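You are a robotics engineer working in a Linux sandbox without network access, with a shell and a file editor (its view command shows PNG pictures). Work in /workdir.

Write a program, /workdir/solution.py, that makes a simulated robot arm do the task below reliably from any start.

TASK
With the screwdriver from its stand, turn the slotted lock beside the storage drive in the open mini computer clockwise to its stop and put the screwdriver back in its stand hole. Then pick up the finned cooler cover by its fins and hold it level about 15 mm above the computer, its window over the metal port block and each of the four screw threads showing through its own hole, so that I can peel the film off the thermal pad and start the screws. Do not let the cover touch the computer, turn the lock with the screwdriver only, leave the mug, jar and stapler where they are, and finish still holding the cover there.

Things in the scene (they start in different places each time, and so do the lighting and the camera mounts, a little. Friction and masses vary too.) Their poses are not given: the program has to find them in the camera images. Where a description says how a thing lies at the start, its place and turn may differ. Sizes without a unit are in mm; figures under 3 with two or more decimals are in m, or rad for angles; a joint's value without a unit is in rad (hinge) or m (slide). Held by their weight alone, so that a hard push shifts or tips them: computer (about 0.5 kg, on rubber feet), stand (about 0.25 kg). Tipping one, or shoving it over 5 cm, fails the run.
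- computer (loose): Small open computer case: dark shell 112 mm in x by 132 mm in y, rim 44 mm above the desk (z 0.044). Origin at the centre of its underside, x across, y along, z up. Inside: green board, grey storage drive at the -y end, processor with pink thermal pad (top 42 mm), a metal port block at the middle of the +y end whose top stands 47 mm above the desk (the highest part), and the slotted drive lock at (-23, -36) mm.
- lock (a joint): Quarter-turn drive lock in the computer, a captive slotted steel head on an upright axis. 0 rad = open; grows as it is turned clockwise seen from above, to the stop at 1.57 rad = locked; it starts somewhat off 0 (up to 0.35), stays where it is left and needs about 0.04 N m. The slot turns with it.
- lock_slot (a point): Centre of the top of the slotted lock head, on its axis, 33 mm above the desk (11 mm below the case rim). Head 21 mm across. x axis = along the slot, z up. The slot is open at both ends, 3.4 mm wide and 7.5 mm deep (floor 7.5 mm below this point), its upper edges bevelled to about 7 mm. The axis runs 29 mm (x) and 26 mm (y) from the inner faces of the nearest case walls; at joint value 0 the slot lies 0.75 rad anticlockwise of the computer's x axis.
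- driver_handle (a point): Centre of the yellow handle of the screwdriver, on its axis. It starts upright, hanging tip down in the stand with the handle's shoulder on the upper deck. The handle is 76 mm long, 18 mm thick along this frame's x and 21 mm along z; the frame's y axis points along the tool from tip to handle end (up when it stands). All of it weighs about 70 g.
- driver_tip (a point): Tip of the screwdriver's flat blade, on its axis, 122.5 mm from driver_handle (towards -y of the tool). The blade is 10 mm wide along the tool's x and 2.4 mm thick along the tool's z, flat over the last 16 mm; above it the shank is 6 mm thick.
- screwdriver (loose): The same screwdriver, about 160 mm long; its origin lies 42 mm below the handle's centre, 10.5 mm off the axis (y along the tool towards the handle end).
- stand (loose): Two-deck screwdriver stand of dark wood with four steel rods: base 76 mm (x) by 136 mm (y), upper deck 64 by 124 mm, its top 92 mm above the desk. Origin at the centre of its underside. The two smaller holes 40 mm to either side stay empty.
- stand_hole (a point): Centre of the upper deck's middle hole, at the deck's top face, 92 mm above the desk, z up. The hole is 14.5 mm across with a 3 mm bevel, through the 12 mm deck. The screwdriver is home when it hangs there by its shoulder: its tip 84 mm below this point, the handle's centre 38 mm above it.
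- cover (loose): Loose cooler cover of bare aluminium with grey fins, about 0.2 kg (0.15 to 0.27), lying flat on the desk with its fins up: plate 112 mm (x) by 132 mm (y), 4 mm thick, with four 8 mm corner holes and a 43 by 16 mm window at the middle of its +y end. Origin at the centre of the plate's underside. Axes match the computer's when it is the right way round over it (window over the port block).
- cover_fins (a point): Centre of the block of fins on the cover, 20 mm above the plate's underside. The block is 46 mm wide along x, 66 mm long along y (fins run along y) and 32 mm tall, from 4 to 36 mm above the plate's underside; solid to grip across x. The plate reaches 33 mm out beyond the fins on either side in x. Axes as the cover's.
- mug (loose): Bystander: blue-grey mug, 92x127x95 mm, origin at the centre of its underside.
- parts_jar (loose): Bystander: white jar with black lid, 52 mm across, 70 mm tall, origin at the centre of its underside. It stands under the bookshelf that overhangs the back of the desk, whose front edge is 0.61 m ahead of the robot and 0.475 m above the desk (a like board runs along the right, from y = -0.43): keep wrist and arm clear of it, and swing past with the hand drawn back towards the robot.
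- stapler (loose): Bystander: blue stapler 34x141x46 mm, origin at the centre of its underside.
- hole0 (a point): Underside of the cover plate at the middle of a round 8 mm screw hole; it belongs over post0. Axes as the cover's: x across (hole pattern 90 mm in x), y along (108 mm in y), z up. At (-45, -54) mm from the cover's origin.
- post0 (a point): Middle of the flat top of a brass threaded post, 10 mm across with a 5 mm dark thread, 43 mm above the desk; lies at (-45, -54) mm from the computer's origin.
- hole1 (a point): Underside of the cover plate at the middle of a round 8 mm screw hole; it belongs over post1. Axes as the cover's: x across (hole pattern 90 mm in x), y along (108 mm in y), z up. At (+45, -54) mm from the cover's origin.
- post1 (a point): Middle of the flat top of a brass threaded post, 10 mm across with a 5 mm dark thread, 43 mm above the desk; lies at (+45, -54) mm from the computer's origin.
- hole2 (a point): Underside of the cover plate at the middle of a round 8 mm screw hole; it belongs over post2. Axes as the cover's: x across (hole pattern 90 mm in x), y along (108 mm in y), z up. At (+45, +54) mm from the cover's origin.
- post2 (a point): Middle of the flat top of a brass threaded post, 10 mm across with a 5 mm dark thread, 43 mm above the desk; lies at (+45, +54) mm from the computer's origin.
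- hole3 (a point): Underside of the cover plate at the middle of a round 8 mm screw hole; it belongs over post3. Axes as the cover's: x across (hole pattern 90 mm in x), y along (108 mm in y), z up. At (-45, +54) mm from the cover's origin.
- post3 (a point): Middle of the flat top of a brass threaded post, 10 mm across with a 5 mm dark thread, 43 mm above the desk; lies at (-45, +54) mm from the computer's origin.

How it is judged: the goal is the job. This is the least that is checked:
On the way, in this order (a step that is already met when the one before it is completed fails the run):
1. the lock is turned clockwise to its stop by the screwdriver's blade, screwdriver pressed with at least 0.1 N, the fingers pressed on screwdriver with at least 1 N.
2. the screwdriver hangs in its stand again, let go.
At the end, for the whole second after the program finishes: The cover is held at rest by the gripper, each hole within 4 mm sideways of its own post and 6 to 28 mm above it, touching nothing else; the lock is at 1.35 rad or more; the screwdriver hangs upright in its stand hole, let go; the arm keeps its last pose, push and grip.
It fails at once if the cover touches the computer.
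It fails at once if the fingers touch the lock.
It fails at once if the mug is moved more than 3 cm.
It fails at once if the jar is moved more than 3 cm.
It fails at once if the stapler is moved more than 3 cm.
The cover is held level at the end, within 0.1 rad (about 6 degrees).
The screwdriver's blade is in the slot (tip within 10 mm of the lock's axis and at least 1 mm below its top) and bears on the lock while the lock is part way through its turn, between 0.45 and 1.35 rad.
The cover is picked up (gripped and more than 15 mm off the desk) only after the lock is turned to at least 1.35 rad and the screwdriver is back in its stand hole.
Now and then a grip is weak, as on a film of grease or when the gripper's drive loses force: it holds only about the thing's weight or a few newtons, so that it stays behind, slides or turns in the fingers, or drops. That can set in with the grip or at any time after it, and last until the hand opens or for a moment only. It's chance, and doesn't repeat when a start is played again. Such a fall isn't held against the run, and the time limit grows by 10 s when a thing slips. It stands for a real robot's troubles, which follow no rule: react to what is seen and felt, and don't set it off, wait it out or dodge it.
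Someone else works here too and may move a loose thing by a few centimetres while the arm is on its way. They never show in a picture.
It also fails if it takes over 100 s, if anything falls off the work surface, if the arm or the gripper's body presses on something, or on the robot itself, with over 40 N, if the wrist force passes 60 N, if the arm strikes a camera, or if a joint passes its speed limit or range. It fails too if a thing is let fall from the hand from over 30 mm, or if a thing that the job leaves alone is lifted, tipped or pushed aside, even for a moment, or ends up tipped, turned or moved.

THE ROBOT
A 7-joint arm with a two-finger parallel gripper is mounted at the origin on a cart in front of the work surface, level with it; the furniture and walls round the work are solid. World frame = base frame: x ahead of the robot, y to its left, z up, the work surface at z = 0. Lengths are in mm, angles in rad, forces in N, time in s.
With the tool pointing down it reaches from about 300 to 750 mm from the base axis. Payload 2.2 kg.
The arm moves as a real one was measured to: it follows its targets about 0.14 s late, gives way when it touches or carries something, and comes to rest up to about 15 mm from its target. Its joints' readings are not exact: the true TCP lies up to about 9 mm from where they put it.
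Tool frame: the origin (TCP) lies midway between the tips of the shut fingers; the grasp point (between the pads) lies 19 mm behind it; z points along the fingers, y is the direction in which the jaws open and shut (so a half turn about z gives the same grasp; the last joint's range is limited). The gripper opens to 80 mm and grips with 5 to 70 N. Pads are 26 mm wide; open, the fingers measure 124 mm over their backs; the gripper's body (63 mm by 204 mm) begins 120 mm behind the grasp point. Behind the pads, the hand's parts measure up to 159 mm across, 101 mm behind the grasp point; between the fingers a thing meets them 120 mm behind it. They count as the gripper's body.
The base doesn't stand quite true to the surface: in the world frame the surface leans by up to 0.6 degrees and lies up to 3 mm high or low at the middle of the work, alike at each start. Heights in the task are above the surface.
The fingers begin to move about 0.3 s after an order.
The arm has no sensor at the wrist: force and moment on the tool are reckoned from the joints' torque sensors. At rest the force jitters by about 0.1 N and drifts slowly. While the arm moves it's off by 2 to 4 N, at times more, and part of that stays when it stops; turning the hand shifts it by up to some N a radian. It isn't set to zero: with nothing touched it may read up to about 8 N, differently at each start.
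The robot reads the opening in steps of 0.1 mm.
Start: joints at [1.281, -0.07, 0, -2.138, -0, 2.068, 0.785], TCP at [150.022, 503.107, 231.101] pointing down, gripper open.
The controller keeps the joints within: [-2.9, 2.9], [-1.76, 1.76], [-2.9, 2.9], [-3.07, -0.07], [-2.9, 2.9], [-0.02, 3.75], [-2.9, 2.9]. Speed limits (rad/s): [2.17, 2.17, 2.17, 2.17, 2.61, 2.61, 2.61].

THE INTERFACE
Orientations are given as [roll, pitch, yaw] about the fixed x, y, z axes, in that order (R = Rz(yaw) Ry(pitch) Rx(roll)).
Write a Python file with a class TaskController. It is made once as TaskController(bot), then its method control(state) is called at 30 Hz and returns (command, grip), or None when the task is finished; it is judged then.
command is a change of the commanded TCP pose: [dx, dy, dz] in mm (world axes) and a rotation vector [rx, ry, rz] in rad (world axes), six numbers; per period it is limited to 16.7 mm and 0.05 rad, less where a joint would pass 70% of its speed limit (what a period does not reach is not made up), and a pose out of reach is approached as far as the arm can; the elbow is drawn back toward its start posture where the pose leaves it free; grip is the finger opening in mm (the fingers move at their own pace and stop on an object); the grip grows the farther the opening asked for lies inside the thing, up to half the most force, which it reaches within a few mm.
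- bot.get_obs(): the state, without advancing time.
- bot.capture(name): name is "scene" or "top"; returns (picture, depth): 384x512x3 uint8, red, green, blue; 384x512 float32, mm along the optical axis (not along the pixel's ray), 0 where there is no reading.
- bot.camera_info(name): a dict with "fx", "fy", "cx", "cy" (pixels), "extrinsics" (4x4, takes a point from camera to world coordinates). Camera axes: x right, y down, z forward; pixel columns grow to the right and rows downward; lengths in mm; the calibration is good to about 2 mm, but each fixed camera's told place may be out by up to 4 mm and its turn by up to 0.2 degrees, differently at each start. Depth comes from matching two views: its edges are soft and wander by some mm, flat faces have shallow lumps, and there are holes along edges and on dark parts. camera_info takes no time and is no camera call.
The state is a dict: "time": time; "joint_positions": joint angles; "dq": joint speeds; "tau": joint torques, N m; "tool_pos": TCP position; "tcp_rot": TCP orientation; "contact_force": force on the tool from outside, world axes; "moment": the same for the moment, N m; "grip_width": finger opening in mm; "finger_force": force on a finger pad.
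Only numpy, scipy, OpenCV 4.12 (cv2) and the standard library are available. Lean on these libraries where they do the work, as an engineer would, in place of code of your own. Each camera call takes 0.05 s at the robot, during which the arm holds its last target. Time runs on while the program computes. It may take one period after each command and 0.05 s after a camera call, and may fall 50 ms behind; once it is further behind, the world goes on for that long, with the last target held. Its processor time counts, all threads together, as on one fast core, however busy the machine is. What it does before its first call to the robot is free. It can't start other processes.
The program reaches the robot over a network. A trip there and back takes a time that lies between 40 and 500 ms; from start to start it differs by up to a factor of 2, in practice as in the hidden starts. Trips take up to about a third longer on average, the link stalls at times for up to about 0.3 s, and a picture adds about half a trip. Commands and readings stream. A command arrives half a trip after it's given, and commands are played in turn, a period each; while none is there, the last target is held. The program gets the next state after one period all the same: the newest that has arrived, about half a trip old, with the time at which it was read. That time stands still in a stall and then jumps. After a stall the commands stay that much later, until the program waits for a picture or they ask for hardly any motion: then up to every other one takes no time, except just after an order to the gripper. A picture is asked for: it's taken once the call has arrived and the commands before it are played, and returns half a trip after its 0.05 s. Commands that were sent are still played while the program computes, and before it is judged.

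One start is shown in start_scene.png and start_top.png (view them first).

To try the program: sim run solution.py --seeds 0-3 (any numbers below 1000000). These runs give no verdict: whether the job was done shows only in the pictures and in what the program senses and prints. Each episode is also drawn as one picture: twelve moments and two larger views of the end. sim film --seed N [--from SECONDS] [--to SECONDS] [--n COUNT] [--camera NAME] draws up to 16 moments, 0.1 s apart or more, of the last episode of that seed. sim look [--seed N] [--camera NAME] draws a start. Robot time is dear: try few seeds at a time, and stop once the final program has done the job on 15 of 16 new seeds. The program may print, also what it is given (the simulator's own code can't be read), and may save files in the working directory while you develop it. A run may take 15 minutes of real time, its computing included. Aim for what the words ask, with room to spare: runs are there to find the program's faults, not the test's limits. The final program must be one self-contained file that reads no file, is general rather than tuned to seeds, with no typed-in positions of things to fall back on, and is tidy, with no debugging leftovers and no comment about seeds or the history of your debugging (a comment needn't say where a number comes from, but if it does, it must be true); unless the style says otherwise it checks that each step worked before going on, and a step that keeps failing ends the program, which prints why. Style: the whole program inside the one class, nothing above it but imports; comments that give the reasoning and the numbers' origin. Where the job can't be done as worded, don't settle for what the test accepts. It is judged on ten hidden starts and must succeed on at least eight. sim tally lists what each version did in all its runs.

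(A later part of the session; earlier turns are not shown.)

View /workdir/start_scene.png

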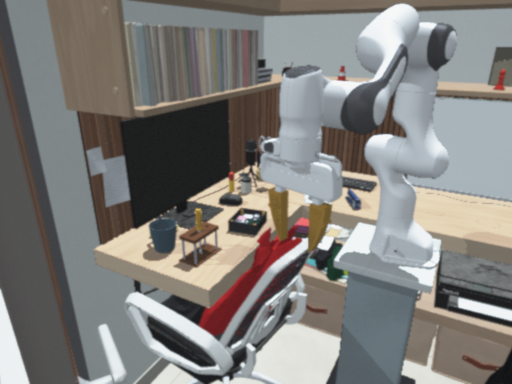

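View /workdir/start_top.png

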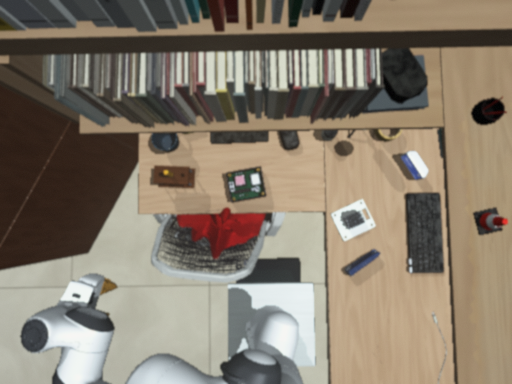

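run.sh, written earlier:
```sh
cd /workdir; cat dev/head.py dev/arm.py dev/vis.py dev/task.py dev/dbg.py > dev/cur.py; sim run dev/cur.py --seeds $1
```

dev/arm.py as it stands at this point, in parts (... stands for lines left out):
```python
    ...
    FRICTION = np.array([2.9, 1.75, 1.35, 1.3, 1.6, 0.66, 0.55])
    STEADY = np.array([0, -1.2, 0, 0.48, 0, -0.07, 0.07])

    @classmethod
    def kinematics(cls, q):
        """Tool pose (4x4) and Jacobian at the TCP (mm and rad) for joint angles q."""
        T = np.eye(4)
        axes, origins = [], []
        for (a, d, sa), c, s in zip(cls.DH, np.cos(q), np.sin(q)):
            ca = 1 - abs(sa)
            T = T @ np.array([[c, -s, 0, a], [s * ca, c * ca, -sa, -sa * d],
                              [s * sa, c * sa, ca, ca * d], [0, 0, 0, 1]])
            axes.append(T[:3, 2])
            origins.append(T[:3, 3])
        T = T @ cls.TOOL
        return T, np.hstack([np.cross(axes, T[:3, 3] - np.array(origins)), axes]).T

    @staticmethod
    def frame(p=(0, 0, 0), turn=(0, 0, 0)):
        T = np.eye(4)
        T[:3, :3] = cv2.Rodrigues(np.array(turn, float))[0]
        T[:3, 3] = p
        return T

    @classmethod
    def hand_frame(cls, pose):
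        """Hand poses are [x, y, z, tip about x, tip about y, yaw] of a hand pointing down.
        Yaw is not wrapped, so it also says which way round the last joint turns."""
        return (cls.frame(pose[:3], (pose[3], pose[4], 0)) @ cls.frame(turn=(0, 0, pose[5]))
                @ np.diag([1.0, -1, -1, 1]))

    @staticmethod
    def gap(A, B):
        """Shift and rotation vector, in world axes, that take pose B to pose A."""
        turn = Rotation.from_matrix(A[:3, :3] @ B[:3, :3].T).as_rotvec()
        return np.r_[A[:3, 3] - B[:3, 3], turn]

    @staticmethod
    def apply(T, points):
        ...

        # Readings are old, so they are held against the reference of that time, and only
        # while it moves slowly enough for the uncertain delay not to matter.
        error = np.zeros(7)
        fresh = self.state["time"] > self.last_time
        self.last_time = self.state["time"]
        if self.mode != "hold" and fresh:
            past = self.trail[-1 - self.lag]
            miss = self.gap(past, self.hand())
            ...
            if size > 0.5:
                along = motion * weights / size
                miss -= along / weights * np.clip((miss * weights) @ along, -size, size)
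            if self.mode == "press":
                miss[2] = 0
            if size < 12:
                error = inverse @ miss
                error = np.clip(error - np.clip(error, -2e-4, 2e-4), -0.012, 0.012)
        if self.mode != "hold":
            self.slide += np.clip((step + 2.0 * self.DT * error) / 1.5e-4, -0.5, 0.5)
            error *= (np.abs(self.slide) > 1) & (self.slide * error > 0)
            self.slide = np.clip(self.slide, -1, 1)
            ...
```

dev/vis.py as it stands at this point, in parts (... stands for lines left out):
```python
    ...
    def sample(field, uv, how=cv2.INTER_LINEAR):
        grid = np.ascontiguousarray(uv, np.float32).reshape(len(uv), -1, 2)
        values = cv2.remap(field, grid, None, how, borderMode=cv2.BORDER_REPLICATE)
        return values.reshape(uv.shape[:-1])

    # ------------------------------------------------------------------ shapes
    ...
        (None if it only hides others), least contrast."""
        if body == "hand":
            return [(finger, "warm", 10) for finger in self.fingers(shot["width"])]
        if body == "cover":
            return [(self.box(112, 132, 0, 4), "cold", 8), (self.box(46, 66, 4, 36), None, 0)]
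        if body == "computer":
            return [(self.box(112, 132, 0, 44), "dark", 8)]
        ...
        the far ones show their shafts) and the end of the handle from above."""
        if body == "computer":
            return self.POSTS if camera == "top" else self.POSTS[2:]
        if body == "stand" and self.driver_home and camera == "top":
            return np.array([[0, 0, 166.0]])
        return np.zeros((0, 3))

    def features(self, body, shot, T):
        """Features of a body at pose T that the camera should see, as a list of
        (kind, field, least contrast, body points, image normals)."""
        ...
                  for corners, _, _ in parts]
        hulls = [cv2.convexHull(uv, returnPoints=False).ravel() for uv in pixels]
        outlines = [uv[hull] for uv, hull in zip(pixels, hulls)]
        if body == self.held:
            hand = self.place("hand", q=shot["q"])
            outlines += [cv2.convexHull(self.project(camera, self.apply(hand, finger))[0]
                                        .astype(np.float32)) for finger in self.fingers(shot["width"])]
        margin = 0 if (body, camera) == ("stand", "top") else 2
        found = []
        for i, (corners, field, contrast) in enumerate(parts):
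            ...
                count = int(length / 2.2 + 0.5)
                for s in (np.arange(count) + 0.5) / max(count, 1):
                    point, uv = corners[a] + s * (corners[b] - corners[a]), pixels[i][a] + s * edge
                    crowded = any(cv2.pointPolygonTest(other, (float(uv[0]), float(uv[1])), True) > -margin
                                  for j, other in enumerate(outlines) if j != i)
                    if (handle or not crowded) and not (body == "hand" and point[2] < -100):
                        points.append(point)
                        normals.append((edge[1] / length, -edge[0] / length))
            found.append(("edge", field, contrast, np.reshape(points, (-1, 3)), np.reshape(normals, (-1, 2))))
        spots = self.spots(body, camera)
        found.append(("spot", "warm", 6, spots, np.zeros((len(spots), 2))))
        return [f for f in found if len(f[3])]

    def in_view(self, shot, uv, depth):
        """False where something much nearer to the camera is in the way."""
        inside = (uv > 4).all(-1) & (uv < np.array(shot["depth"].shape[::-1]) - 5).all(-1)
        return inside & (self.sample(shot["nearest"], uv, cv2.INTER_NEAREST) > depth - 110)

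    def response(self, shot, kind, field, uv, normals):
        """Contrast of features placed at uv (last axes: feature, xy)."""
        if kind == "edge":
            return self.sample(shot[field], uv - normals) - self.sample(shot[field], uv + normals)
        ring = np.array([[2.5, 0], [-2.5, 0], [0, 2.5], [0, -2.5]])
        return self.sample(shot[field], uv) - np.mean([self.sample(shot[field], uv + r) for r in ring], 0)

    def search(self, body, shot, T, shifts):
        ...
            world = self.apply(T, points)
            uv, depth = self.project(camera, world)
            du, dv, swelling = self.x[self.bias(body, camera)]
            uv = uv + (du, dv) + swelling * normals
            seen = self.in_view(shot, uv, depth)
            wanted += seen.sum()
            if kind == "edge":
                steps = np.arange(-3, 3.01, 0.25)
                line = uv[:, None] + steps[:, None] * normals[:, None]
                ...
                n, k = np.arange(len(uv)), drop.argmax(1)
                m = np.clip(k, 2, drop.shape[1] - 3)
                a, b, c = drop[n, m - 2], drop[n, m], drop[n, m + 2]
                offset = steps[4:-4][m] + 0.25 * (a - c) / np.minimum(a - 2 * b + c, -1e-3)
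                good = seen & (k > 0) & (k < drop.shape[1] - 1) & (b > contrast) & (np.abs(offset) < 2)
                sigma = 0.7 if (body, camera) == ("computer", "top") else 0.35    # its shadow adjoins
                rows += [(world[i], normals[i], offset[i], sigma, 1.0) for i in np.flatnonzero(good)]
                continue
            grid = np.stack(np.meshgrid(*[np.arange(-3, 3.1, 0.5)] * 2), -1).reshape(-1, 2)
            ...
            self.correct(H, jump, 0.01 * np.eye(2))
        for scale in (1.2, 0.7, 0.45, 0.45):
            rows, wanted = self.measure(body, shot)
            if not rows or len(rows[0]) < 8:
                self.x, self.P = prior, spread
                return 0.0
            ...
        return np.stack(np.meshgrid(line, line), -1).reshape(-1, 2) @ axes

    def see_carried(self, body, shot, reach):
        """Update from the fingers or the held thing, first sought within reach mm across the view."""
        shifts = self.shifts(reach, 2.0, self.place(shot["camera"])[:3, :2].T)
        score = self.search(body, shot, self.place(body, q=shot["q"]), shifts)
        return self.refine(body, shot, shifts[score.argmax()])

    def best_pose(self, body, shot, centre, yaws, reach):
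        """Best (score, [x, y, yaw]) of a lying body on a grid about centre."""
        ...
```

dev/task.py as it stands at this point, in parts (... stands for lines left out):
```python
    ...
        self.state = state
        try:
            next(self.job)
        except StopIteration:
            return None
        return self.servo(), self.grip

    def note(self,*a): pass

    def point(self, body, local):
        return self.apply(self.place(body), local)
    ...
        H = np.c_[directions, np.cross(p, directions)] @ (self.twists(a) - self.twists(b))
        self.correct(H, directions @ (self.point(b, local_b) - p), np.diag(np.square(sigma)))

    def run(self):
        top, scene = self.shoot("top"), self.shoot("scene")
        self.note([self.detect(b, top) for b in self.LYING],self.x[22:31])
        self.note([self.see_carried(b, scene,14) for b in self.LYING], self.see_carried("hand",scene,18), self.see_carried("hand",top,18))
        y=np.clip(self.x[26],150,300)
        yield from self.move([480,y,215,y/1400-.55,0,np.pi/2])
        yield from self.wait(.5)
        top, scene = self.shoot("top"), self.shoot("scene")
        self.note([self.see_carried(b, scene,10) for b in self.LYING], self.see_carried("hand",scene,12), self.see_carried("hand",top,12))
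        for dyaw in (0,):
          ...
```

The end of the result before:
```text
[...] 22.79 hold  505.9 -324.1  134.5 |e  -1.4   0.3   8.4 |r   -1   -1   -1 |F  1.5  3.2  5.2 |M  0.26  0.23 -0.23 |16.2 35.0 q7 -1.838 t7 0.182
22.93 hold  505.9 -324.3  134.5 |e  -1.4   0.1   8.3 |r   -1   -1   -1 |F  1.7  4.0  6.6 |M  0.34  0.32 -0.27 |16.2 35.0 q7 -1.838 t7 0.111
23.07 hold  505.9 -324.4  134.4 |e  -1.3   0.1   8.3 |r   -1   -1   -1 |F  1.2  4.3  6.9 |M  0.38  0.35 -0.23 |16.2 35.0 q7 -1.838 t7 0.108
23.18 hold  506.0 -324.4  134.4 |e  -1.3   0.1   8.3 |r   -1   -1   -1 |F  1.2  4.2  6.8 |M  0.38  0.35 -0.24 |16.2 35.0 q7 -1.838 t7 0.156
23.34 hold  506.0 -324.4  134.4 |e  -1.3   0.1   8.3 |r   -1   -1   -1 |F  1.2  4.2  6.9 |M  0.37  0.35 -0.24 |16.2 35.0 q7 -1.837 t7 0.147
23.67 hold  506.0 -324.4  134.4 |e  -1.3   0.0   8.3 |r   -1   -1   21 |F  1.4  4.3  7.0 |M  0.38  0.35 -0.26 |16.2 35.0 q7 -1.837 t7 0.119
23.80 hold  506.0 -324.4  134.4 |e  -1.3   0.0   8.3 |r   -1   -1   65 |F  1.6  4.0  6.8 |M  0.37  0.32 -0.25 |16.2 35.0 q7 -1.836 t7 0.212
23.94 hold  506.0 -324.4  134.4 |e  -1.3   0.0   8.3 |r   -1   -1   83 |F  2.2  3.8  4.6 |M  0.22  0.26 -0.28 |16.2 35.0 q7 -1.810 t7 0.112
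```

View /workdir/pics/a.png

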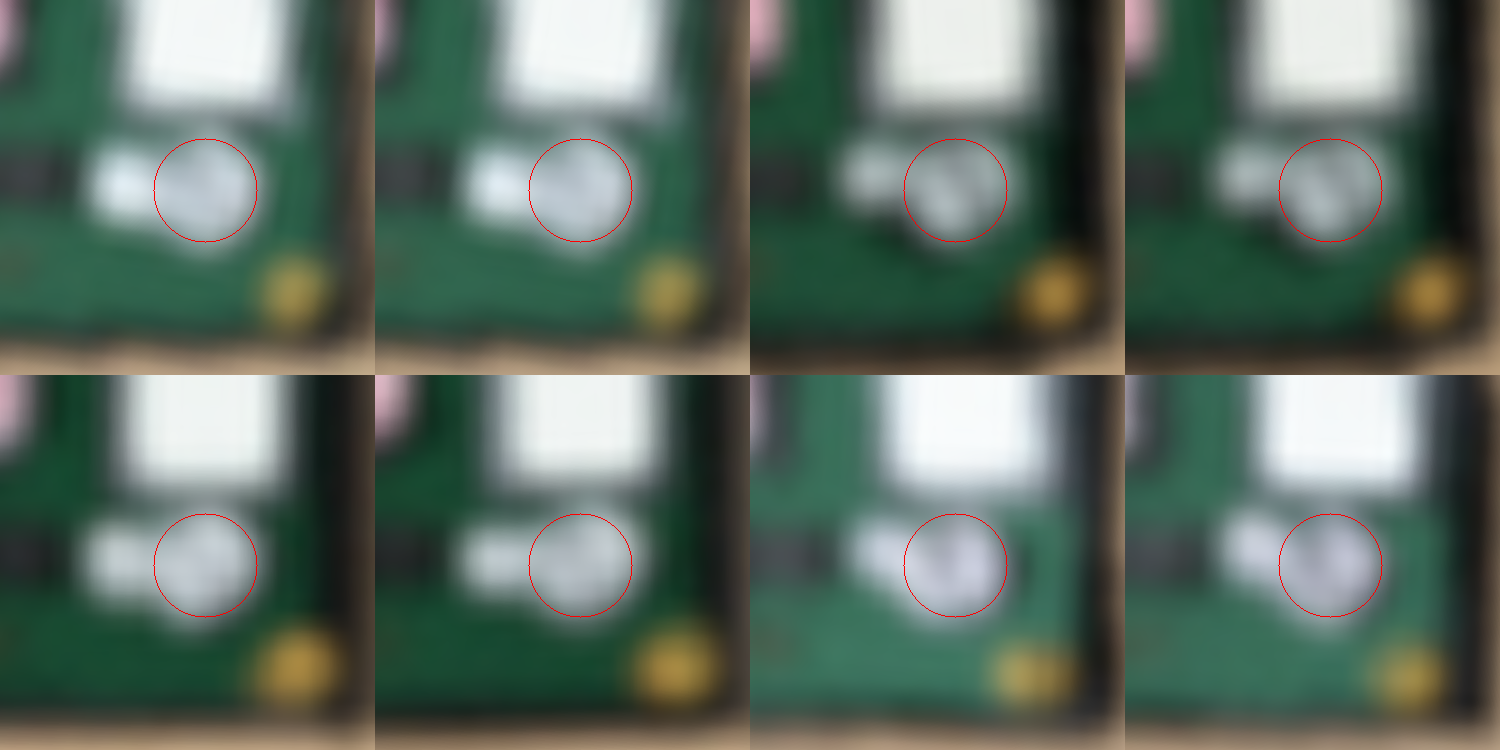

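```bash
cd /workdir; python3 - <<'E'
def rep(a,b):
    global s
    assert a in s,a
    s=s.replace(a,b)
s=open('dev/arm.py').read()
rep('if self.mode != "hold" and fresh:','if self.mode != "yield" and fresh:')
rep("""            if self.mode == "press":
                miss[2] = 0
""","""            if self.mode == "press":
                step_help = inverse[:, 2] * np.clip(miss[2], -0.03, 0)
                miss[2] = 0
""")
rep("        error = np.zeros(7)\n","        error, step_help = np.zeros(7), 0\n")
a=s.index('        if self.mode != "hold":\n');b=s.index("        torque = ")
body=s[a:b].split('\n')[1:]
s=s[:a]+'\n'.join(l[4:] for l in body)+s[b:]
rep("(step + 2.0","(step + step_help + 2.0")
rep("""    @staticmethod
    def gap(""","""    @classmethod
    def hand_pose(cls, T, near):
        \"\"\"Inverse of hand_frame, with the yaw that lies closest to near.\"\"\"
        axis = np.cross((0, 0, -1), T[:3, 2])
        lean = axis / np.sinc(np.arccos(np.clip(-T[2, 2], -1, 1)) / np.pi)
        x, y, _ = cls.frame(turn=-lean)[:3, :3] @ T[:3, 0]
        return np.r_[T[:3, 3], lean[:2], near + cls.wrap(np.arctan2(y, x) - near)]

    @staticmethod
    def wrap(angle):
        return (angle + np.pi) % (2 * np.pi) - np.pi

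    @staticmethod
    def gap(""")
open('dev/arm.py','w').write(s)

s=open('dev/vis.py').read()
rep("""        if body == "cover":
            return [""","""        if body == "driver":
            return []
        if body == "cover":
            return [""")
rep("""        if body == "stand" and self.driver_home and camera""","""        if body == "cover" and self.held == "cover" and camera == "top":
            return self.POSTS * (1, 1, 0) + (0, 0, 3)
        if body == "stand" and self.driver_home and camera""")
rep("""        if body == self.held:
            hand = self.place("hand", q=shot["q"])
            outlines += [cv2.convexHull(self.project(camera, self.apply(hand, finger))[0]
                                        .astype(np.float32)) for finger in self.fingers(shot["width"])]
""","""        if body != "hand":
            outlines += self.outlines("hand", shot)
        if body != "cover" and self.held == "cover":
            outlines += self.outlines("cover", shot)[:1]

        def clear(uv, own, margin):
            return all(cv2.pointPolygonTest(other, (float(uv[0]), float(uv[1])), True) < -margin
                       for j, other in enumerate(outlines) if j != own)

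""")
rep("""                    crowded = any(cv2.pointPolygonTest(other, (float(uv[0]), float(uv[1])), True) > -margin
                                  for j, other in enumerate(outlines) if j != i)
                    if (handle or not crowded) and""","""                    if (handle or clear(uv, i, margin)) and""")
rep("""        spots = self.spots(body, camera)
""","""        spots = self.spots(body, camera)
        if body == "computer" and self.held == "cover":
            spots = spots[[clear(uv, 0, 2) for uv in self.project(camera, self.apply(T, spots))[0]]]
        if body == "driver":
            # The shank is a thin line; above it the yellow of the handle ends sharply.
            shank = np.outer(np.linspace(20, 68, 9), (0, 0, 1))
            ends = self.project(camera, self.apply(T, shank[[-1, 0]]))[0]
            down = (ends[1] - ends[0]) / np.linalg.norm(ends[1] - ends[0])
            found.append(("line", "rgb", 8, shank, np.tile((down[1], -down[0]), (len(shank), 1))))
            found.append(("edge", "warm", 10, np.array([[0, 0, self.HANDLE_END]] * 3), np.tile(down, (3, 1))))
""")
rep("""    def features(self""","""    def outlines(self, body, shot):
        T = self.place(body, q=shot["q"])
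        return [cv2.convexHull(self.project(shot["camera"], self.apply(T, corners))[0].astype(np.float32))
                for corners, _, _ in self.parts(body, shot)]

    def features(self""")
rep("    LOCK = np","    HANDLE_END = 84.0       # where the handle begins, above the tip\n    LOCK = np")
rep("return values.reshape(uv.shape[:-1])","return values.reshape(uv.shape[:-1] + field.shape[2:])")
rep("""        if kind == "edge":
            return self.sample(shot[field], uv - normals) - self.sample(shot[field], uv + normals)
""","""        def at(offset):
            return self.sample(shot[field], uv + offset, how)

        if kind == "edge":
            return at(-normals) - at(normals)
        if kind == "line":
            left, middle, right = at(-2.2 * normals), at(0), at(2.2 * normals)
            return (np.linalg.norm(middle - (left + right) / 2, axis=-1)
                    - 0.25 * np.linalg.norm(left - right, axis=-1))
""")
rep("def response(self, shot, kind, field, uv, normals):","def response(self, shot, kind, field, uv, normals, how=cv2.INTER_LINEAR):")
rep("return self.sample(shot[field], uv) - np.mean([self.sample(shot[field], uv + r) for r in ring], 0)","return at(0) - np.mean([at(r) for r in ring], 0)")
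a=s.index('            if kind == "edge":\n                steps');b=s.index("                n, k = ")
s=s[:a]+"""            if kind != "spot":
                steps, across = np.arange(-2, 2.01, 0.25), normals[:, None]
                line = uv[:, None] + steps[:, None] * across
                side = 0.6 * across[..., ::-1] * (1, -1)
                drop = sum(self.response(shot, kind, field, line + k * side, across, cv2.INTER_CUBIC)
                           for k in (-1, 1)) / 2
"""+s[b:]
rep("steps[4:-4][m]","steps[m]")
rep("sigma, 1.0) for i in np.flatnonzero(good)]","sigma, float(kind == \"edge\"))\n                         for i in np.flatnonzero(good)]")
rep("+ swelling * normals\n","+ swelling * normals * (kind == \"edge\")\n")
rep("len(rows[0]) < 8","len(rows[0]) < 6")
rep("""        return self.refine(body, shot, shifts[score.argmax()])
""","""        return self.refine(body, shot, shifts[score.argmax()]) if score.max() > 0.1 else 0.0
""")
rep("see_carried","see")
rep("Update from the fingers or the held thing, first","Update from a body that is about where it is expected, first")
s+='''    def follow(self, body, shot):
        """Look again at a lying body, which someone may have moved.
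        Returns "same", "moved", or None if it can't be made out."""
        shifts = self.shifts(60, 3.0)
        score = self.search(body, shot, self.place(body), shifts)
        stay = score[np.hypot(shifts[:, 0], shifts[:, 1]) < 6.5].max()
        before = self.x[self.LYING[body]].copy()
        self.note('follow',body,shot['camera'],stay,score.max(),shifts[score.argmax()])
        if score.max() > max(stay + 0.08, 0.25):
            saved = self.x.copy(), self.P.copy()
            centre = before[:2] + shifts[score.argmax(), :2]
            _, pose = self.best_pose(body, shot, centre, before[2] + np.arange(-2, 3) * 0.08, 9)
            if self.adopt(body, shot, pose) > 0.55:
                return "moved"
            self.x, self.P = saved
            return None
        self.loosen(self.LYING[body], [0.2, 0.2, 0.002])
        return "same" if stay > 0.15 and self.see(body, shot, 5) > 0.5 else None

    def lock_angle(self, shot):
        """Angle of the lock from the bright tab that turns with it: it points along the
        computer's +y when open and swings over the drive. Returns None if the lock is hidden,
        and a quarter turn if no tab shows in the first 1.1 rad."""
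        angles = np.arange(-0.6, 1.11, 0.05)
        rays = np.stack([np.sin(angles), np.cos(angles), 0 * angles], 1)
        arc = self.LOCK + (0, 0, self.TAB_DROP) + rays[:, None] * np.array([15, 17, 19.0])[:, None]
        uv, depth = self.project("top", self.point("computer", arc))
        head = self.project("top", self.point("computer", self.LOCK + self.shifts(6, 3.0)))[0]
        if not self.in_view(shot, uv, depth).all():
            return None
        red = np.ascontiguousarray(shot["rgb"][..., 0])
        shine = self.sample(red, uv, cv2.INTER_CUBIC).mean(1) / self.sample(red, head).mean()
        self.note('tab',shine[::2])
        mass = np.maximum(shine - 0.65 * shine.max(), 0) * (angles < 0.85)
        if shine[angles < 0.85].max() < 0.6:
            return np.pi / 2
        return float(mass @ angles / mass.sum())

'''
rep("    LOCK = np","    TAB_DROP = -4.0\n    LOCK = np")
open('dev/vis.py','w').write(s)
s=open('dev/task.py').read()
s=s[:s.index("    def run(self)")]
rep("""        except StopIteration:
            return None
""","""        except StopIteration:
            return None
        except RuntimeError as problem:
            print("Stopped:", problem)
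            return None
""")
s+='''    def clear_of_shelves(self, T):
        """Tip an upright frame about its origin so that a wrist above it keeps about 10 mm
        from the shelves (edges at x = 610 and y = -430, 475 up; the wrist's radius is 44)."""
        x, y, z = T[:3, 3]
        lean = np.array([min(0, y + 376), min(0, 556 - x), 0]) / (475 - z)
        tipped = T.copy()
        tipped[:3, :3] = self.frame(turn=lean)[:3, :3] @ T[:3, :3]
        return tipped

    def over(self, body, local, yaw, lean=True):
        """Hand pose that puts the origin of what it holds (or else the TCP) on a point of a
        lying body, upright, with the hand at the given yaw."""
        T = self.place(body) @ self.frame(local, (0, 0, yaw - self.x[self.LYING[body]][2]))
        T = (self.clear_of_shelves(T) if lean else T) @ np.diag([1.0, -1, -1, 1])
        if self.held:
            slip = self.x[self.SLIP]
            actual = self.frame(slip[:3], slip[3:]) @ self.in_hand
            T = T @ self.frame(-self.in_hand[:3, 3]) @ self.in_hand @ np.linalg.inv(actual)
        return self.hand_pose(T, yaw)

    def yaw_of(self, body):
        return self.x[self.LYING[body]][2]

    def travel(self, pose, height):
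        """Rise to height, cross over and come down on pose."""
        if self.ref[2] < height - 5:
            yield from self.move(np.r_[self.ref[:2], height, self.ref[3:]], 200)
        if pose[2] < height - 5:
            yield from self.move(np.r_[pose[:2], height, pose[3:]])
            yield from self.move(pose, 200)
        else:
            yield from self.move(pose)

    def lower(self, pose, speed):
        """Move down to pose; back off and return False if the hand runs into something."""
        start, rest = self.ref.copy(), self.state["contact_force"][2]
        for _ in self.move(pose, speed):
            yield
            if self.state["contact_force"][2] > rest + 9:
                self.note('bump')
                yield from self.move(start, 200)
                return False
        return True

    def hover(self, body, goal, tolerance=2.0):
        """Stay at goal() until a fresh look from there finds the body unmoved."""
        for _ in range(4):
            yield from self.move(goal(), 200)
            yield from self.settle(tolerance, longest=1.0)
            scene = self.shoot("scene")
            self.see("hand", scene, 5)
            seen = self.follow(body, scene)
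            self.note('hover',body,seen,self.x[self.LYING[body]])
            if seen == "same":
                return scene
            if seen is None or body == "computer":
                yield from self.overview(body)
                yield from self.travel(goal(), self.ref[2])
        raise RuntimeError(f"can't keep track of the {body}")

    def overview(self, body):
        """Draw the arm aside and find a body afresh from above."""
        y = self.x[self.LYING[body]][1]
        height = 195.0 + (self.in_hand[2, 3] if self.held else 0)
        aside = np.r_[470, y - 270 if y > 150 else y + 270, height, 0, 0, self.ref[5]]
        yield from self.travel(aside, height)
        yield from self.wait(0.3)
        if not self.detect(body, self.shoot("top")):
            raise RuntimeError(f"can't find the {body}")
        self.see(body, self.shoot("scene"), 5)

    def close_on(self, width):
        """Shut the fingers; True if they end on something about as wide as expected."""
        self.grip = 0.0
        steady = 0
        for _ in range(round(2.5 / self.DT)):
            yield
            steady = steady + 1 if self.state["finger_force"] > 25 else 0
            if steady >= 4:
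                break
        self.note('closed',self.state["grip_width"],self.state["finger_force"])
        self.width = self.state["grip_width"]
        return steady >= 4 and abs(self.width - width) < 2.0

    def let_go(self, opening):
        self.grip, self.held, self.push = opening, None, np.zeros(3)
        for _ in range(round(2.0 / self.DT)):
            yield
            if self.state["grip_width"] > opening - 12:
                break
        self.mode = "free"

    def survey(self):
        top, scene = self.shoot("top"), self.shoot("scene")
        for body in self.LYING:
            if not self.detect(body, top):
                raise RuntimeError(f"can't find the {body}")
            self.see(body, scene, 14)
        self.lock = self.lock_angle(top)
        self.note('found',self.x[22:31],self.lock)
        self.see("hand", scene, 18)
        y = np.clip(self.x[self.LYING["stand"]][1], 150, 300)
        self.grip = 70.0
        yield from self.move([480, y, 215, y / 1400 - 0.55, 0, np.pi / 2])
        yield from self.wait(0.4)
        top, scene = self.shoot("top"), self.shoot("scene")
        fits = self.see("hand", scene, 10), self.see("hand", top, 14)
        self.note('hand',fits,[self.follow(body, scene) for body in self.LYING])
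        if min(fits) < 0.4:
            raise RuntimeError("can't make out the fingers to calibrate on")

    def take_driver(self):
        def goal(z):
            return self.over("stand", (0, 0, z), self.yaw_of("stand") + np.pi / 2)

        self.grip = 70.0
        yield from self.travel(goal(190), 190)
        yield from self.hover("stand", lambda: goal(190))
        yield from self.lower(goal(106), 130)
        yield from self.settle(1.5)
        yield from self.close_on(16.5)
        self.held, self.driver_home = "driver", False
        self.in_hand = np.array([[0, 1, 0, 0], [1, 0, 0, 0], [0, 0, -1, 98], [0, 0, 0, 1.0]])
        self.x[self.SLIP] = 0
        self.forget(self.SLIP, [4, 0.3, 4, 0.004, 0.03, 0.02])
        along, _, down = self.hand()[:3, :3].T
        self.tie("driver", (0, 0, 117), "stand", (0, 0, 125), [along, down], [0.5, 0.5])
        self.tie("driver", (0, 0, 0), "stand", (0, 0, 8), [along], [0.8])
        self.loosen(self.LYING["stand"], [0.5, 0.5, 0.01])
        self.note('slip',self.x[self.SLIP])
        self.push = np.array([0, 0, 0.7])
        yield from self.move(goal(108), 150)

    def tip(self):
        """The blade's tip against the top of the lock, in the computer's axes."""
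        return self.apply(np.linalg.inv(self.place("computer")), self.point("driver", (0, 0, 0))) - self.LOCK

    def at_lock(self, offset, angle):
        """Hand pose with the tip at offset from the lock and the blade at a lock angle."""
        return self.over("computer", self.LOCK + offset, self.yaw_of("computer") + 0.75 - angle + np.pi / 2)

    def turn_lock(self):
        crosswise = self.lock + 0.7
        yield from self.travel(self.at_lock((0, 0, 26), crosswise), self.ref[2])
        scene = yield from self.hover("computer", lambda: self.at_lock((0, 0, 26), crosswise))
        self.note('driver',self.x[self.SLIP],self.see("driver", scene, 6),self.x[self.SLIP])
        yield from self.move(self.at_lock((0, 0, 5), crosswise), 40)
        self.mode = "press"
        yield from self.move(self.at_lock((0, 0, -5), crosswise), 25)
        yield from self.wait(0.4)
        top = self.tip()[2]
        self.note('touch',self.tip(),self.state['contact_force'])
        yield from self.move(self.at_lock((0, 0, top - 4), self.lock), spin=1.0)
        yield from self.move(self.at_lock((0, 0, top - 10), self.lock), 25)
        yield from self.wait(0.4)
        self.note('seat',self.tip(),self.state['contact_force'])
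        across = np.array([-np.sin(0.75 - self.lock), np.cos(0.75 - self.lock), 0])
        for side in (3, -3, 6, -6, 9, -9, 0):
            if self.tip()[2] < top - 4:
                break
            goal = self.at_lock(side * across + (0, 0, top - 5), self.lock + 0.1 * np.sign(side))
            for _ in self.move(goal, 12):
                yield
                if self.tip()[2] < top - 2.5:
                    yield from self.move(self.at_lock(np.r_[self.tip()[:2], top - 10], self.lock), 25)
                    yield from self.wait(0.4)
                    break
            self.note('search',side,self.tip(),self.tip()@across,self.state['contact_force'])
        if self.tip()[2] > top - 4:
            raise RuntimeError("the blade doesn't find the slot")
        self.mode = "yield"
        seat = np.r_[self.tip()[:2], top - 10]
        yield from self.move(self.at_lock(seat, 1.35), spin=0.9)
        for i,angle in enumerate(np.arange(1.35, 1.76, 0.2 * self.DT)):
            self.ref = self.at_lock(seat, angle)
            yield
            if i%3==0:self.note('turn %.3f %.3f'%(angle,self.yaw_of("computer") + 0.75 + np.pi / 2-self.hand_pose(self.hand(),self.ref[5])[5]),self.tip(),self.state['moment'],self.state['contact_force'],'%.2f'%self.state['tau'][6],self.state['grip_width'])
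        for i in range(12):
            yield
            if i%3==0:self.note('turn %.3f %.3f'%(angle,self.yaw_of("computer") + 0.75 + np.pi / 2-self.hand_pose(self.hand(),self.ref[5])[5]),self.tip(),self.state['moment'],self.state['contact_force'],'%.2f'%self.state['tau'][6],self.state['grip_width'])
        yield from self.move(self.at_lock(seat, 1.57))
        yield from self.move(self.at_lock(seat + (0, 0, 35), 1.57), 60)
        self.mode = "free"
        self.loosen(self.LYING["computer"], [1.5, 1.5, 0.03])

    def return_driver(self):
        def goal(z):
            return self.over("stand", (0, 0, z), self.yaw_of("stand") + np.pi / 2)

        yield from self.travel(goal(110), goal(110)[2])
        scene = yield from self.hover("stand", lambda: goal(110))
        self.note('driver',self.x[self.SLIP],self.see("driver", scene, 6),self.x[self.SLIP])
        yield from self.move(goal(104), 40)
        yield from self.settle(1.5, (0, 0, 98))
        yield from self.lower(goal(14), 110)
        self.mode = "press"
        yield from self.move(goal(5), 30)
        yield from self.let_go(60.0)
        self.driver_home = True
        self.loosen(self.LYING["stand"], [1.5, 1.5, 0.01])
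        yield from self.move(goal(195), 200)

    def take_cover(self):
        def goal(z):
            return self.over("cover", (0, 0, z), self.yaw_of("cover") + self.way)

        self.grip = 80.0
        # The last joint stands at 0.785 + bearing - yaw, and must stay inside its range.
        options = []
        for way in np.pi * np.arange(-2.5, 3):
            end = self.yaw_of("computer") + self.wrap(way)
            joints = [0.785 + np.arctan2(*self.x[self.LYING[body]][1::-1]) - yaw
                      for body, yaw in (("cover", self.yaw_of("cover") + way), ("computer", end))]
            options.append((np.abs(joints).max(), way))
        self.note('ways',np.array(sorted(options)[:2]).ravel())
        self.way = min(options)[1]
        top = self.shoot("top")
        self.note([self.follow(b,top) for b in ("computer","cover")],self.lock_angle(top))
        yield from self.travel(goal(62), 195)
        yield from self.hover("cover", lambda: goal(62))
        top = self.shoot("top")
        self.note([self.follow(b,top) for b in ("computer",)],self.lock_angle(top),self.x[22:25])
        yield from self.lower(goal(12), 70)
        yield from self.settle(2)
        yield from self.close_on(44.5)
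        self.in_hand = np.diag([1.0, -1, -1, 1]) @ self.frame((0, 0, -12), (0, 0, -self.way))
        centre = self.point("cover", (0, 0, 0))
        self.held = "cover"
        self.x[self.SLIP] = 0
        self.x[self.SLIP][[0, 2]] = (self.apply(np.linalg.inv(self.hand()), centre) - (0, 0, 12))[[0, 2]]
        self.forget(self.SLIP, [1.5, 0.4, 1.0, 0.004, 0.01, 0.006])
        self.push = np.array([0, 0, 2.0])

    def hold_cover(self):
        def goal(z):
            return self.over("computer", (0, 0, z), self.yaw_of("computer") + self.wrap(self.way), lean=z > 70)

        a, b, stand = self.ref[:2], goal(110)[:2], self.x[self.LYING["stand"]][:2]
        nearest = a + (b - a) * np.clip((stand - a) @ (b - a) / ((b - a) @ (b - a)), 0, 1)
        height = 205 if np.linalg.norm(nearest - stand) < 175 else 122
        yield from self.travel(goal(110), height)
        scene = yield from self.hover("computer", lambda: goal(110))
        self.note('cover',self.x[self.SLIP],self.see("cover", scene, 6),self.see("cover", self.shoot("top"), 6),self.x[self.SLIP])
        yield from self.move(goal(60), 60)
        for _ in range(4):
            yield from self.settle(0.8)
            scene, top = self.shoot("scene"), self.shoot("top")
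            fits=self.follow("computer", scene),self.see("cover", scene, 5), self.see("cover", top, 5)
            miss = self.apply(np.linalg.inv(self.place("computer")), self.point("cover", self.POSTS * (1, 1, 0))) - self.POSTS
            self.note('final',fits[0],fits[1:],miss.ravel(),self.x[self.SLIP])
            if np.hypot(miss[:, 0], miss[:, 1]).max() < 1.2 and _ > 0:
                return
            yield from self.move(goal(60), 20)

    def run(self):
        yield from self.survey()
        yield from self.take_driver()
        yield from self.turn_lock()
        yield from self.return_driver()
        yield from self.take_cover()
        yield from self.hold_cover()
'''
open('dev/task.py','w').write(s)
E
bash dev/run.sh 0-1
```

```text
seed 0: ran (52.59 s, 0.72 s of it while the program computed)
  peaks (forces smoothed over 0.04 s; joint_speed as a share of its limit): {'wrist_N': 6.05, 'joint_speed': 0.59}
  printed:
      0.4 tab [0.4  0.51 0.68 0.84 1.01 1.14 1.2  1.22 1.17 1.08 0.97 0.8  0.66 0.56 0.54 0.58 0.66 0.74]
      0.4 found [ 504.49  100.34    0.16  511.27  349.87    0.26  442.8  -251.49    2.26] 0.081
      3.1 follow computer scene 0.921 0.921 [0. 0. 0.]
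      3.1 follow stand scene 0.825 0.825 [0. 0. 0.]
      3.1 follow cover scene 0.947 0.947 [-3.  3.  0.]
      3.1 hand [1.   0.82] ['same' 'same' 'same']
      4.8 follow stand scene 0.803 0.803 [0. 0. 0.]
      4.8 hover stand same [513.79 349.56   0.26]
      7.6 closed 16.16 35.0
      7.6 slip [ 0.24  0.    0.22 -0.   -0.    0.  ]
     11.5 follow computer scene 0.877 0.877 [0. 0. 0.]
     11.5 hover computer same [506.34 100.43   0.16]
     11.5 driver [ 0.2   0.    0.39 -0.   -0.    0.  ] 1.0 [ 0.1  -0.03  0.21 -0.   -0.    0.  ]
     13.6 touch [-1.09  0.43 -0.11] [-4.62  0.74  2.68]
     15.6 seat [ 0.82  0.1  -0.52] [-8.07 -3.11  3.71]
     16.5 search 3 [-0.17  1.07 -0.18] 0.95 [-6.7  -1.33  0.14]
     18.1 search -3 [-0.07 -3.01 -7.37] -2.321 [-7.23 -1.87  1.46]
     20.7 turn 1.350 1.343 [ 0.29 -0.97 -7.27] [ 0.14  0.15 -0.13] [ 1.62  1.3  -0.65] 0.18 16.362
     20.8 turn 1.370 1.350 [ 0.28 -0.96 -7.27] [ 0.25  0.28 -0.12] [1.08 1.64 0.55] 0.23 16.362
     20.9 turn 1.390 1.355 [ 0.28 -0.95 -7.27] [ 0.19  0.39 -0.09] [0.47 1.33 0.53] 0.34 16.362
     20.9 turn 1.410 1.363 [ 0.28 -0.96 -7.27] [ 0.25  0.4  -0.08] [ 0.22  1.73 -0.5 ] 0.27 16.362
     21.1 turn 1.430 1.384 [ 0.28 -0.88 -7.27] [ 0.18  0.39 -0.07] [0.39 1.13 0.83] 0.31 16.362
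     21.2 turn 1.450 1.402 [ 0.29 -0.83 -7.27] [ 0.23  0.47 -0.06] [-0.14  1.35  1.12] 0.33 16.261
     21.3 turn 1.470 1.419 [ 0.29 -0.81 -7.27] [ 0.24  0.35 -0.09] [0.72 1.31 1.47] 0.30 16.261
     21.4 turn 1.490 1.438 [ 0.3  -0.78 -7.27] [ 0.31  0.43 -0.09] [0.38 1.57 2.4 ] 0.27 16.261
     21.5 turn 1.510 1.460 [ 0.3  -0.74 -7.27] [ 0.29  0.3  -0.11] [ 0.53  1.99 -0.8 ] 0.25 16.261
     21.5 turn 1.530 1.475 [ 0.3  -0.73 -7.26] [ 0.24  0.12 -0.12] [ 1.55  1.73 -0.93] 0.22 16.261
     21.7 turn 1.550 1.498 [ 0.3  -0.69 -7.27] [ 0.21  0.04 -0.14] [ 1.79  1.75 -1.86] 0.21 16.261
     21.8 turn 1.570 1.516 [ 0.31 -0.66 -7.26] [ 0.44 -0.1  -0.2 ] [ 2.75  2.75 -0.59] 0.21 16.261
     21.9 turn 1.590 1.539 [ 0.3  -0.6  -7.27] [ 0.13  0.06 -0.11] [2.05 0.58 1.12] 0.27 16.261
     22.0 turn 1.610 1.560 [ 0.29 -0.58 -7.28] [ 0.16  0.21 -0.07] [0.98 0.91 0.59] 0.31 16.261
     22.1 turn 1.630 1.575 [ 0.28 -0.55 -7.28] [ 0.23  0.15 -0.09] [1.42 1.11 1.24] 0.27 16.261
     22.1 turn 1.650 1.595 [ 0.26 -0.52 -7.3 ] [ 0.08 -0.11 -0.14] [2.66 0.49 0.32] 0.29 16.261
     22.1 turn 1.670 1.595 [ 0.26 -0.52 -7.3 ] [ 0.08 -0.11 -0.14] [2.66 0.49 0.32] 0.29 16.261
     22.3 turn 1.690 1.632 [ 0.25 -0.46 -7.3 ] [ 0.07 -0.22 -0.16] [3.14 0.45 0.25] 0.16 16.261
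     22.5 turn 1.710 1.643 [ 0.23 -0.46 -7.32] [ 0.25 -0.24 -0.17] [3.44 1.15 0.9 ] 0.27 16.261
     22.6 turn 1.730 1.655 [ 0.24 -0.44 -7.32] [-0.02 -0.38 -0.16] [ 4.04 -0.28  0.59] 0.27 16.261
     22.7 turn 1.750 1.672 [ 0.22 -0.42 -7.33] [-0.16 -0.35 -0.14] [ 3.64 -0.92 -0.11] 0.26 16.261
     22.7 turn 1.757 1.685 [ 0.23 -0.4  -7.33] [-0.15 -0.49 -0.17] [ 4.26 -0.65 -0.75] 0.20 16.261
     22.8 turn 1.757 1.702 [ 0.22 -0.38 -7.33] [ 0.29 -0.43 -0.22] [4.19 1.58 0.8 ] 0.15 16.261
     22.9 turn 1.757 1.724 [ 0.23 -0.36 -7.32] [ 0.1  -0.36 -0.16] [3.64 0.47 0.39] 0.22 16.261
     23.0 turn 1.757 1.741 [ 0.23 -0.32 -7.33] [-0.3  -0.36 -0.12] [ 3.8  -2.16  1.49] 0.22 16.261
     27.6 follow stand scene 0.762 0.762 [0. 0. 0.]
     27.6 hover stand same [513.71 349.93   0.26]
     27.6 driver [ 0.02 -0.04  0.35  0.   -0.    0.  ] 1.0 [ 0.03 -0.05  0.4  -0.   -0.    0.  ]
     32.2 ways [ 2.39 -1.57  2.73 -4.71]
     32.6 follow computer top 0.763 0.763 [0. 0. 0.]
     32.6 follow cover top 0.967 0.967 [0. 0. 0.]
     32.6 tab [0.32 0.32 0.32 0.31 0.31 0.31 0.31 0.31 0.31 0.31 0.32 0.34 0.36 0.43 0.52 0.65 0.76 0.89]
     32.6 ['same' 'same'] 1.571
     37.9 follow cover scene 0.844 0.844 [-3.  3.  0.]
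     37.9 hover cover same [ 445.15 -251.71    2.26]
     38.1 follow computer top 0.857 0.857 [0. 0. 0.]
     38.1 tab [0.32 0.31 0.31 0.31 0.31 0.31 0.31 0.31 0.31 0.3  0.31 0.33 0.36 0.42 0.51 0.64 0.76 0.89]
     38.1 ['same'] 1.571 [507.24 100.18   0.16]
     40.8 closed 43.935 34.999
     45.2 follow computer scene 0.844 0.844 [0. 0. 0.]
     45.2 hover computer same [507.31 100.21   0.16]
     45.5 cover [-0.16  0.   -0.43  0.    0.    0.  ] 1.0 0.0 [-1.18 -0.1   0.09  0.   -0.   -0.  ]
     50.0 follow computer scene 0.837 0.837 [0. 0. 0.]
     50.0 final same [0.94 1.  ] [ 0.18  0.75 16.96  0.18  0.66 17.02  0.29  0.66 17.06  0.29  0.75 17.  ] [-1.22 -0.1   0.11  0.   -0.    0.  ]
     51.0 follow computer scene 0.815 0.815 [ 3. -3.  0.]
     51.0 final same [0.94 1.  ] [ 0.25  0.3  17.27  0.25  0.3  17.35  0.25  0.3  17.34  0.25  0.3  17.26] [-1.2  -0.1   0.15  0.   -0.    0.  ]
    LOG r31063
seed 1: ran (59.49 s, 0.33 s of it while the program computed)
  peaks (forces smoothed over 0.04 s; joint_speed as a share of its limit): {'wrist_N': 11.1, 'joint_speed': 0.55}
  printed:
      0.3 tab [0.18 0.21 0.28 0.41 0.59 0.75 0.94 1.05 1.12 1.12 1.04 0.93 0.79 0.69 0.64 0.65 0.71 0.79]
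      0.3 found [ 533.17 -286.82   -0.1   504.05  -27.77   -0.07  511.46  303.27    2.17] 0.251
      3.4 follow computer scene 0.615 0.62 [-3.  6.  0.]
      3.4 follow stand scene 0.677 0.677 [ 0. -3.  0.]
      3.4 follow cover scene 0.885 0.885 [-3.  3.  0.]
      3.4 hand [0.84 0.95] ['same' 'same' 'same']
      5.4 follow stand scene 0.709 0.709 [ 0. -3.  0.]
      5.4 hover stand same [506.06 -31.17  -0.07]
      7.9 closed 16.16 34.997
      7.9 slip [-0.25  0.    0.2  -0.   -0.   -0.  ]
     11.7 follow computer scene 0.617 0.617 [3. 0. 0.]
     11.7 hover computer same [ 535.8  -290.32   -0.1 ]
     11.7 driver [-0.17  0.   -0.1  -0.   -0.   -0.  ] 0.75 [-0.53 -0.04 -0.06  0.   -0.    0.  ]
     13.8 touch [-0.08  0.1   5.64] [-2.62  1.18 11.72]
     15.8 seat [ 1.31 -1.7   6.07] [0.88 1.91 3.58]
     16.7 search 3 [1.35 1.06 6.32] 0.288 [0.52 0.29 3.36]
     17.6 search -3 [0.96 0.47 6.34] -0.045 [2.38 3.16 1.58]
     18.9 search 6 [0.66 3.16 6.3 ] 2.457 [ 2.94 -1.63  1.66]
     20.7 search -6 [ 0.09 -2.49  6.31] -2.227 [2.16 1.72 3.77]
     23.6 search 9 [-6.68 15.64 -5.58] 16.928 [ 2.86  2.05 -1.02]
     25.9 turn 1.350 1.340 [-9.18 12.35 -5.69] [-0.11  0.17 -0.01] [-1.78 -1.43 -1.6 ] 0.39 16.16
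     25.9 turn 1.370 1.346 [-9.25 12.26 -5.7 ] [-0.08  0.14 -0.01] [-1.42 -1.07 -1.48] 0.41 16.16
     26.1 turn 1.390 1.349 [-9.27 12.26 -5.72] [-0.11  0.14 -0.11] [-1.05 -2.44 -1.62] 0.31 16.16
     26.1 turn 1.410 1.357 [-9.28 12.28 -5.72] [-0.11  0.23 -0.01] [-3.05 -2.2  -2.34] 0.36 16.16
     26.2 turn 1.430 1.373 [-9.28 12.29 -5.72] [-0.09  0.19 -0.01] [-1.61 -1.27 -2.16] 0.39 16.16
     26.3 turn 1.450 1.390 [-9.29 12.3  -5.72] [-0.09  0.14 -0.11] [-0.68 -1.98 -1.85] 0.29 16.16
     26.4 turn 1.470 1.409 [-9.28 12.3  -5.72] [-0.12  0.17 -0.19] [-2.07 -3.7  -1.71] 0.21 16.16
     26.5 turn 1.490 1.431 [-9.28 12.3  -5.71] [-0.16  0.21 -0.22] [-1.65 -3.88 -2.3 ] 0.12 16.16
     26.6 turn 1.510 1.452 [-9.28 12.31 -5.71] [-0.05  0.06 -0.16] [-2.25 -3.25 -0.06] 0.21 16.16
     26.7 turn 1.530 1.471 [-9.27 12.32 -5.71] [-0.08  0.12 -0.17] [-2.39 -3.4  -0.78] 0.21 16.16
     26.8 turn 1.550 1.482 [-9.27 12.33 -5.72] [-0.06  0.07 -0.18] [-2.42 -3.52 -0.3 ] 0.25 16.16
     26.9 turn 1.570 1.512 [-9.28 12.32 -5.72] [-0.14  0.29 -0.1 ] [-3.19 -2.7  -2.9 ] 0.25 16.16
     27.0 turn 1.590 1.527 [-9.27 12.32 -5.71] [-0.05  0.16 -0.07] [-2.6  -1.88 -1.4 ] 0.32 16.16
     27.1 turn 1.610 1.544 [-9.27 12.34 -5.72] [-0.13  0.24 -0.22] [-2.66 -4.02 -2.39] 0.19 16.16
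     27.2 turn 1.630 1.559 [-9.27 12.34 -5.72] [-0.11  0.26 -0.14] [-2.82 -2.97 -2.47] 0.25 16.16
     27.3 turn 1.650 1.580 [-9.27 12.34 -5.72] [-0.07  0.21 -0.11] [-2.93 -2.47 -1.78] 0.22 16.16
     27.4 turn 1.670 1.601 [-9.26 12.35 -5.72] [-0.08  0.25 -0.08] [-3.54 -2.25 -2.34] 0.27 16.16
     27.5 turn 1.690 1.619 [-9.26 12.36 -5.72] [-0.06  0.2  -0.08] [-3.84 -2.3  -1.47] 0.30 16.16
     27.6 turn 1.710 1.641 [-9.26 12.37 -5.72] [-0.03  0.17 -0.08] [-3.97 -2.13 -0.92] 0.31 16.16
     27.7 turn 1.730 1.658 [-9.26 12.38 -5.72] [-0.    0.07 -0.07] [-3.66 -1.89  0.15] 0.31 16.16
     27.8 turn 1.750 1.679 [-9.25 12.38 -5.72] [-0.01  0.16 -0.05] [-3.58 -1.42 -0.92] 0.38 16.16
     27.9 turn 1.757 1.693 [-9.25 12.38 -5.72] [-0.03  0.26 -0.01] [-3.29 -1.02 -2.25] 0.35 16.16
     28.0 turn 1.757 1.714 [-9.26 12.39 -5.72] [-0.02  0.13 -0.11] [-3.43 -2.12 -0.51] 0.27 16.16
     28.1 turn 1.757 1.734 [-9.25 12.4  -5.73] [-0.04  0.22 -0.11] [-3.19 -2.04 -1.45] 0.23 16.16
     28.2 turn 1.757 1.749 [-9.25 12.41 -5.72] [-0.04  0.28 -0.13] [-2.53 -1.94 -2.66] 0.21 16.16
     32.3 follow stand scene 0.644 0.696 [ -3. -12.   0.]
     32.3 hover stand same [506.55 -31.78  -0.07]
     32.3 driver [-0.56 -0.05 -0.07  0.   -0.    0.  ] 0.917 [-0.72 -0.08  0.09  0.   -0.    0.  ]
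     36.6 ways [ 1.96 -1.57  2.43  1.57]
     36.8 follow computer top 0.906 0.906 [0. 0. 0.]
     36.8 follow cover top 0.967 0.967 [0. 0. 0.]
     36.8 tab [0.18 0.21 0.28 0.42 0.59 0.75 0.95 1.06 1.13 1.11 1.03 0.92 0.79 0.69 0.64 0.65 0.71 0.79]
     36.8 ['same' 'same'] 0.247
     41.3 follow cover scene 0.902 0.902 [-3.  3.  0.]
     41.3 hover cover same [513.95 299.72   2.17]
     41.5 follow computer top 0.905 0.905 [0. 0. 0.]
     41.5 tab [0.18 0.22 0.29 0.42 0.59 0.77 0.94 1.05 1.12 1.11 1.03 0.92 0.78 0.68 0.64 0.66 0.72 0.79]
     41.5 ['same'] 0.245 [ 535.81 -290.63   -0.1 ]
     43.8 closed 43.733 34.995
     50.4 follow computer scene 0.515 0.515 [3. 0. 0.]
     50.4 hover computer same [ 536.28 -290.65   -0.1 ]
     50.5 cover [-0.05  0.    0.51  0.    0.    0.  ] 0.56 0.0 [-0.41  0.03  1.25 -0.    0.   -0.  ]
     55.0 follow computer scene 0.431 0.475 [ 3. -9.  0.]
     55.0 final same [0.57 0.  ] [-0.08 -0.56 16.6  -0.08 -0.75 16.78  0.15 -0.75 17.14  0.15 -0.56 16.96] [-0.55  0.03  1.37  0.    0.   -0.  ]
     56.1 follow computer scene 0.445 0.445 [ 3. -3.  0.]
     56.1 final same [0.52 0.  ] [-0.53 -1.26 17.02 -0.53 -1.13 16.96 -0.69 -1.13 16.88 -0.69 -1.26 16.94] [-0.53  0.04  1.4   0.   -0.    0.  ]
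     58.0 follow computer scene 0.432 0.432 [ 0. -3.  0.]
     58.0 final same [0.5 0. ] [ 0.08 -0.04 16.95  0.08 -0.12 17.05  0.18 -0.12 17.16  0.18 -0.04 17.07] [-0.62  0.02  1.37  0.   -0.    0.  ]
    LOG r96831
seed 0 drawn, picture: /workdir/pics/film_25_0.png
seed 1 drawn, picture: /workdir/pics/film_25_1.png
2 run
```

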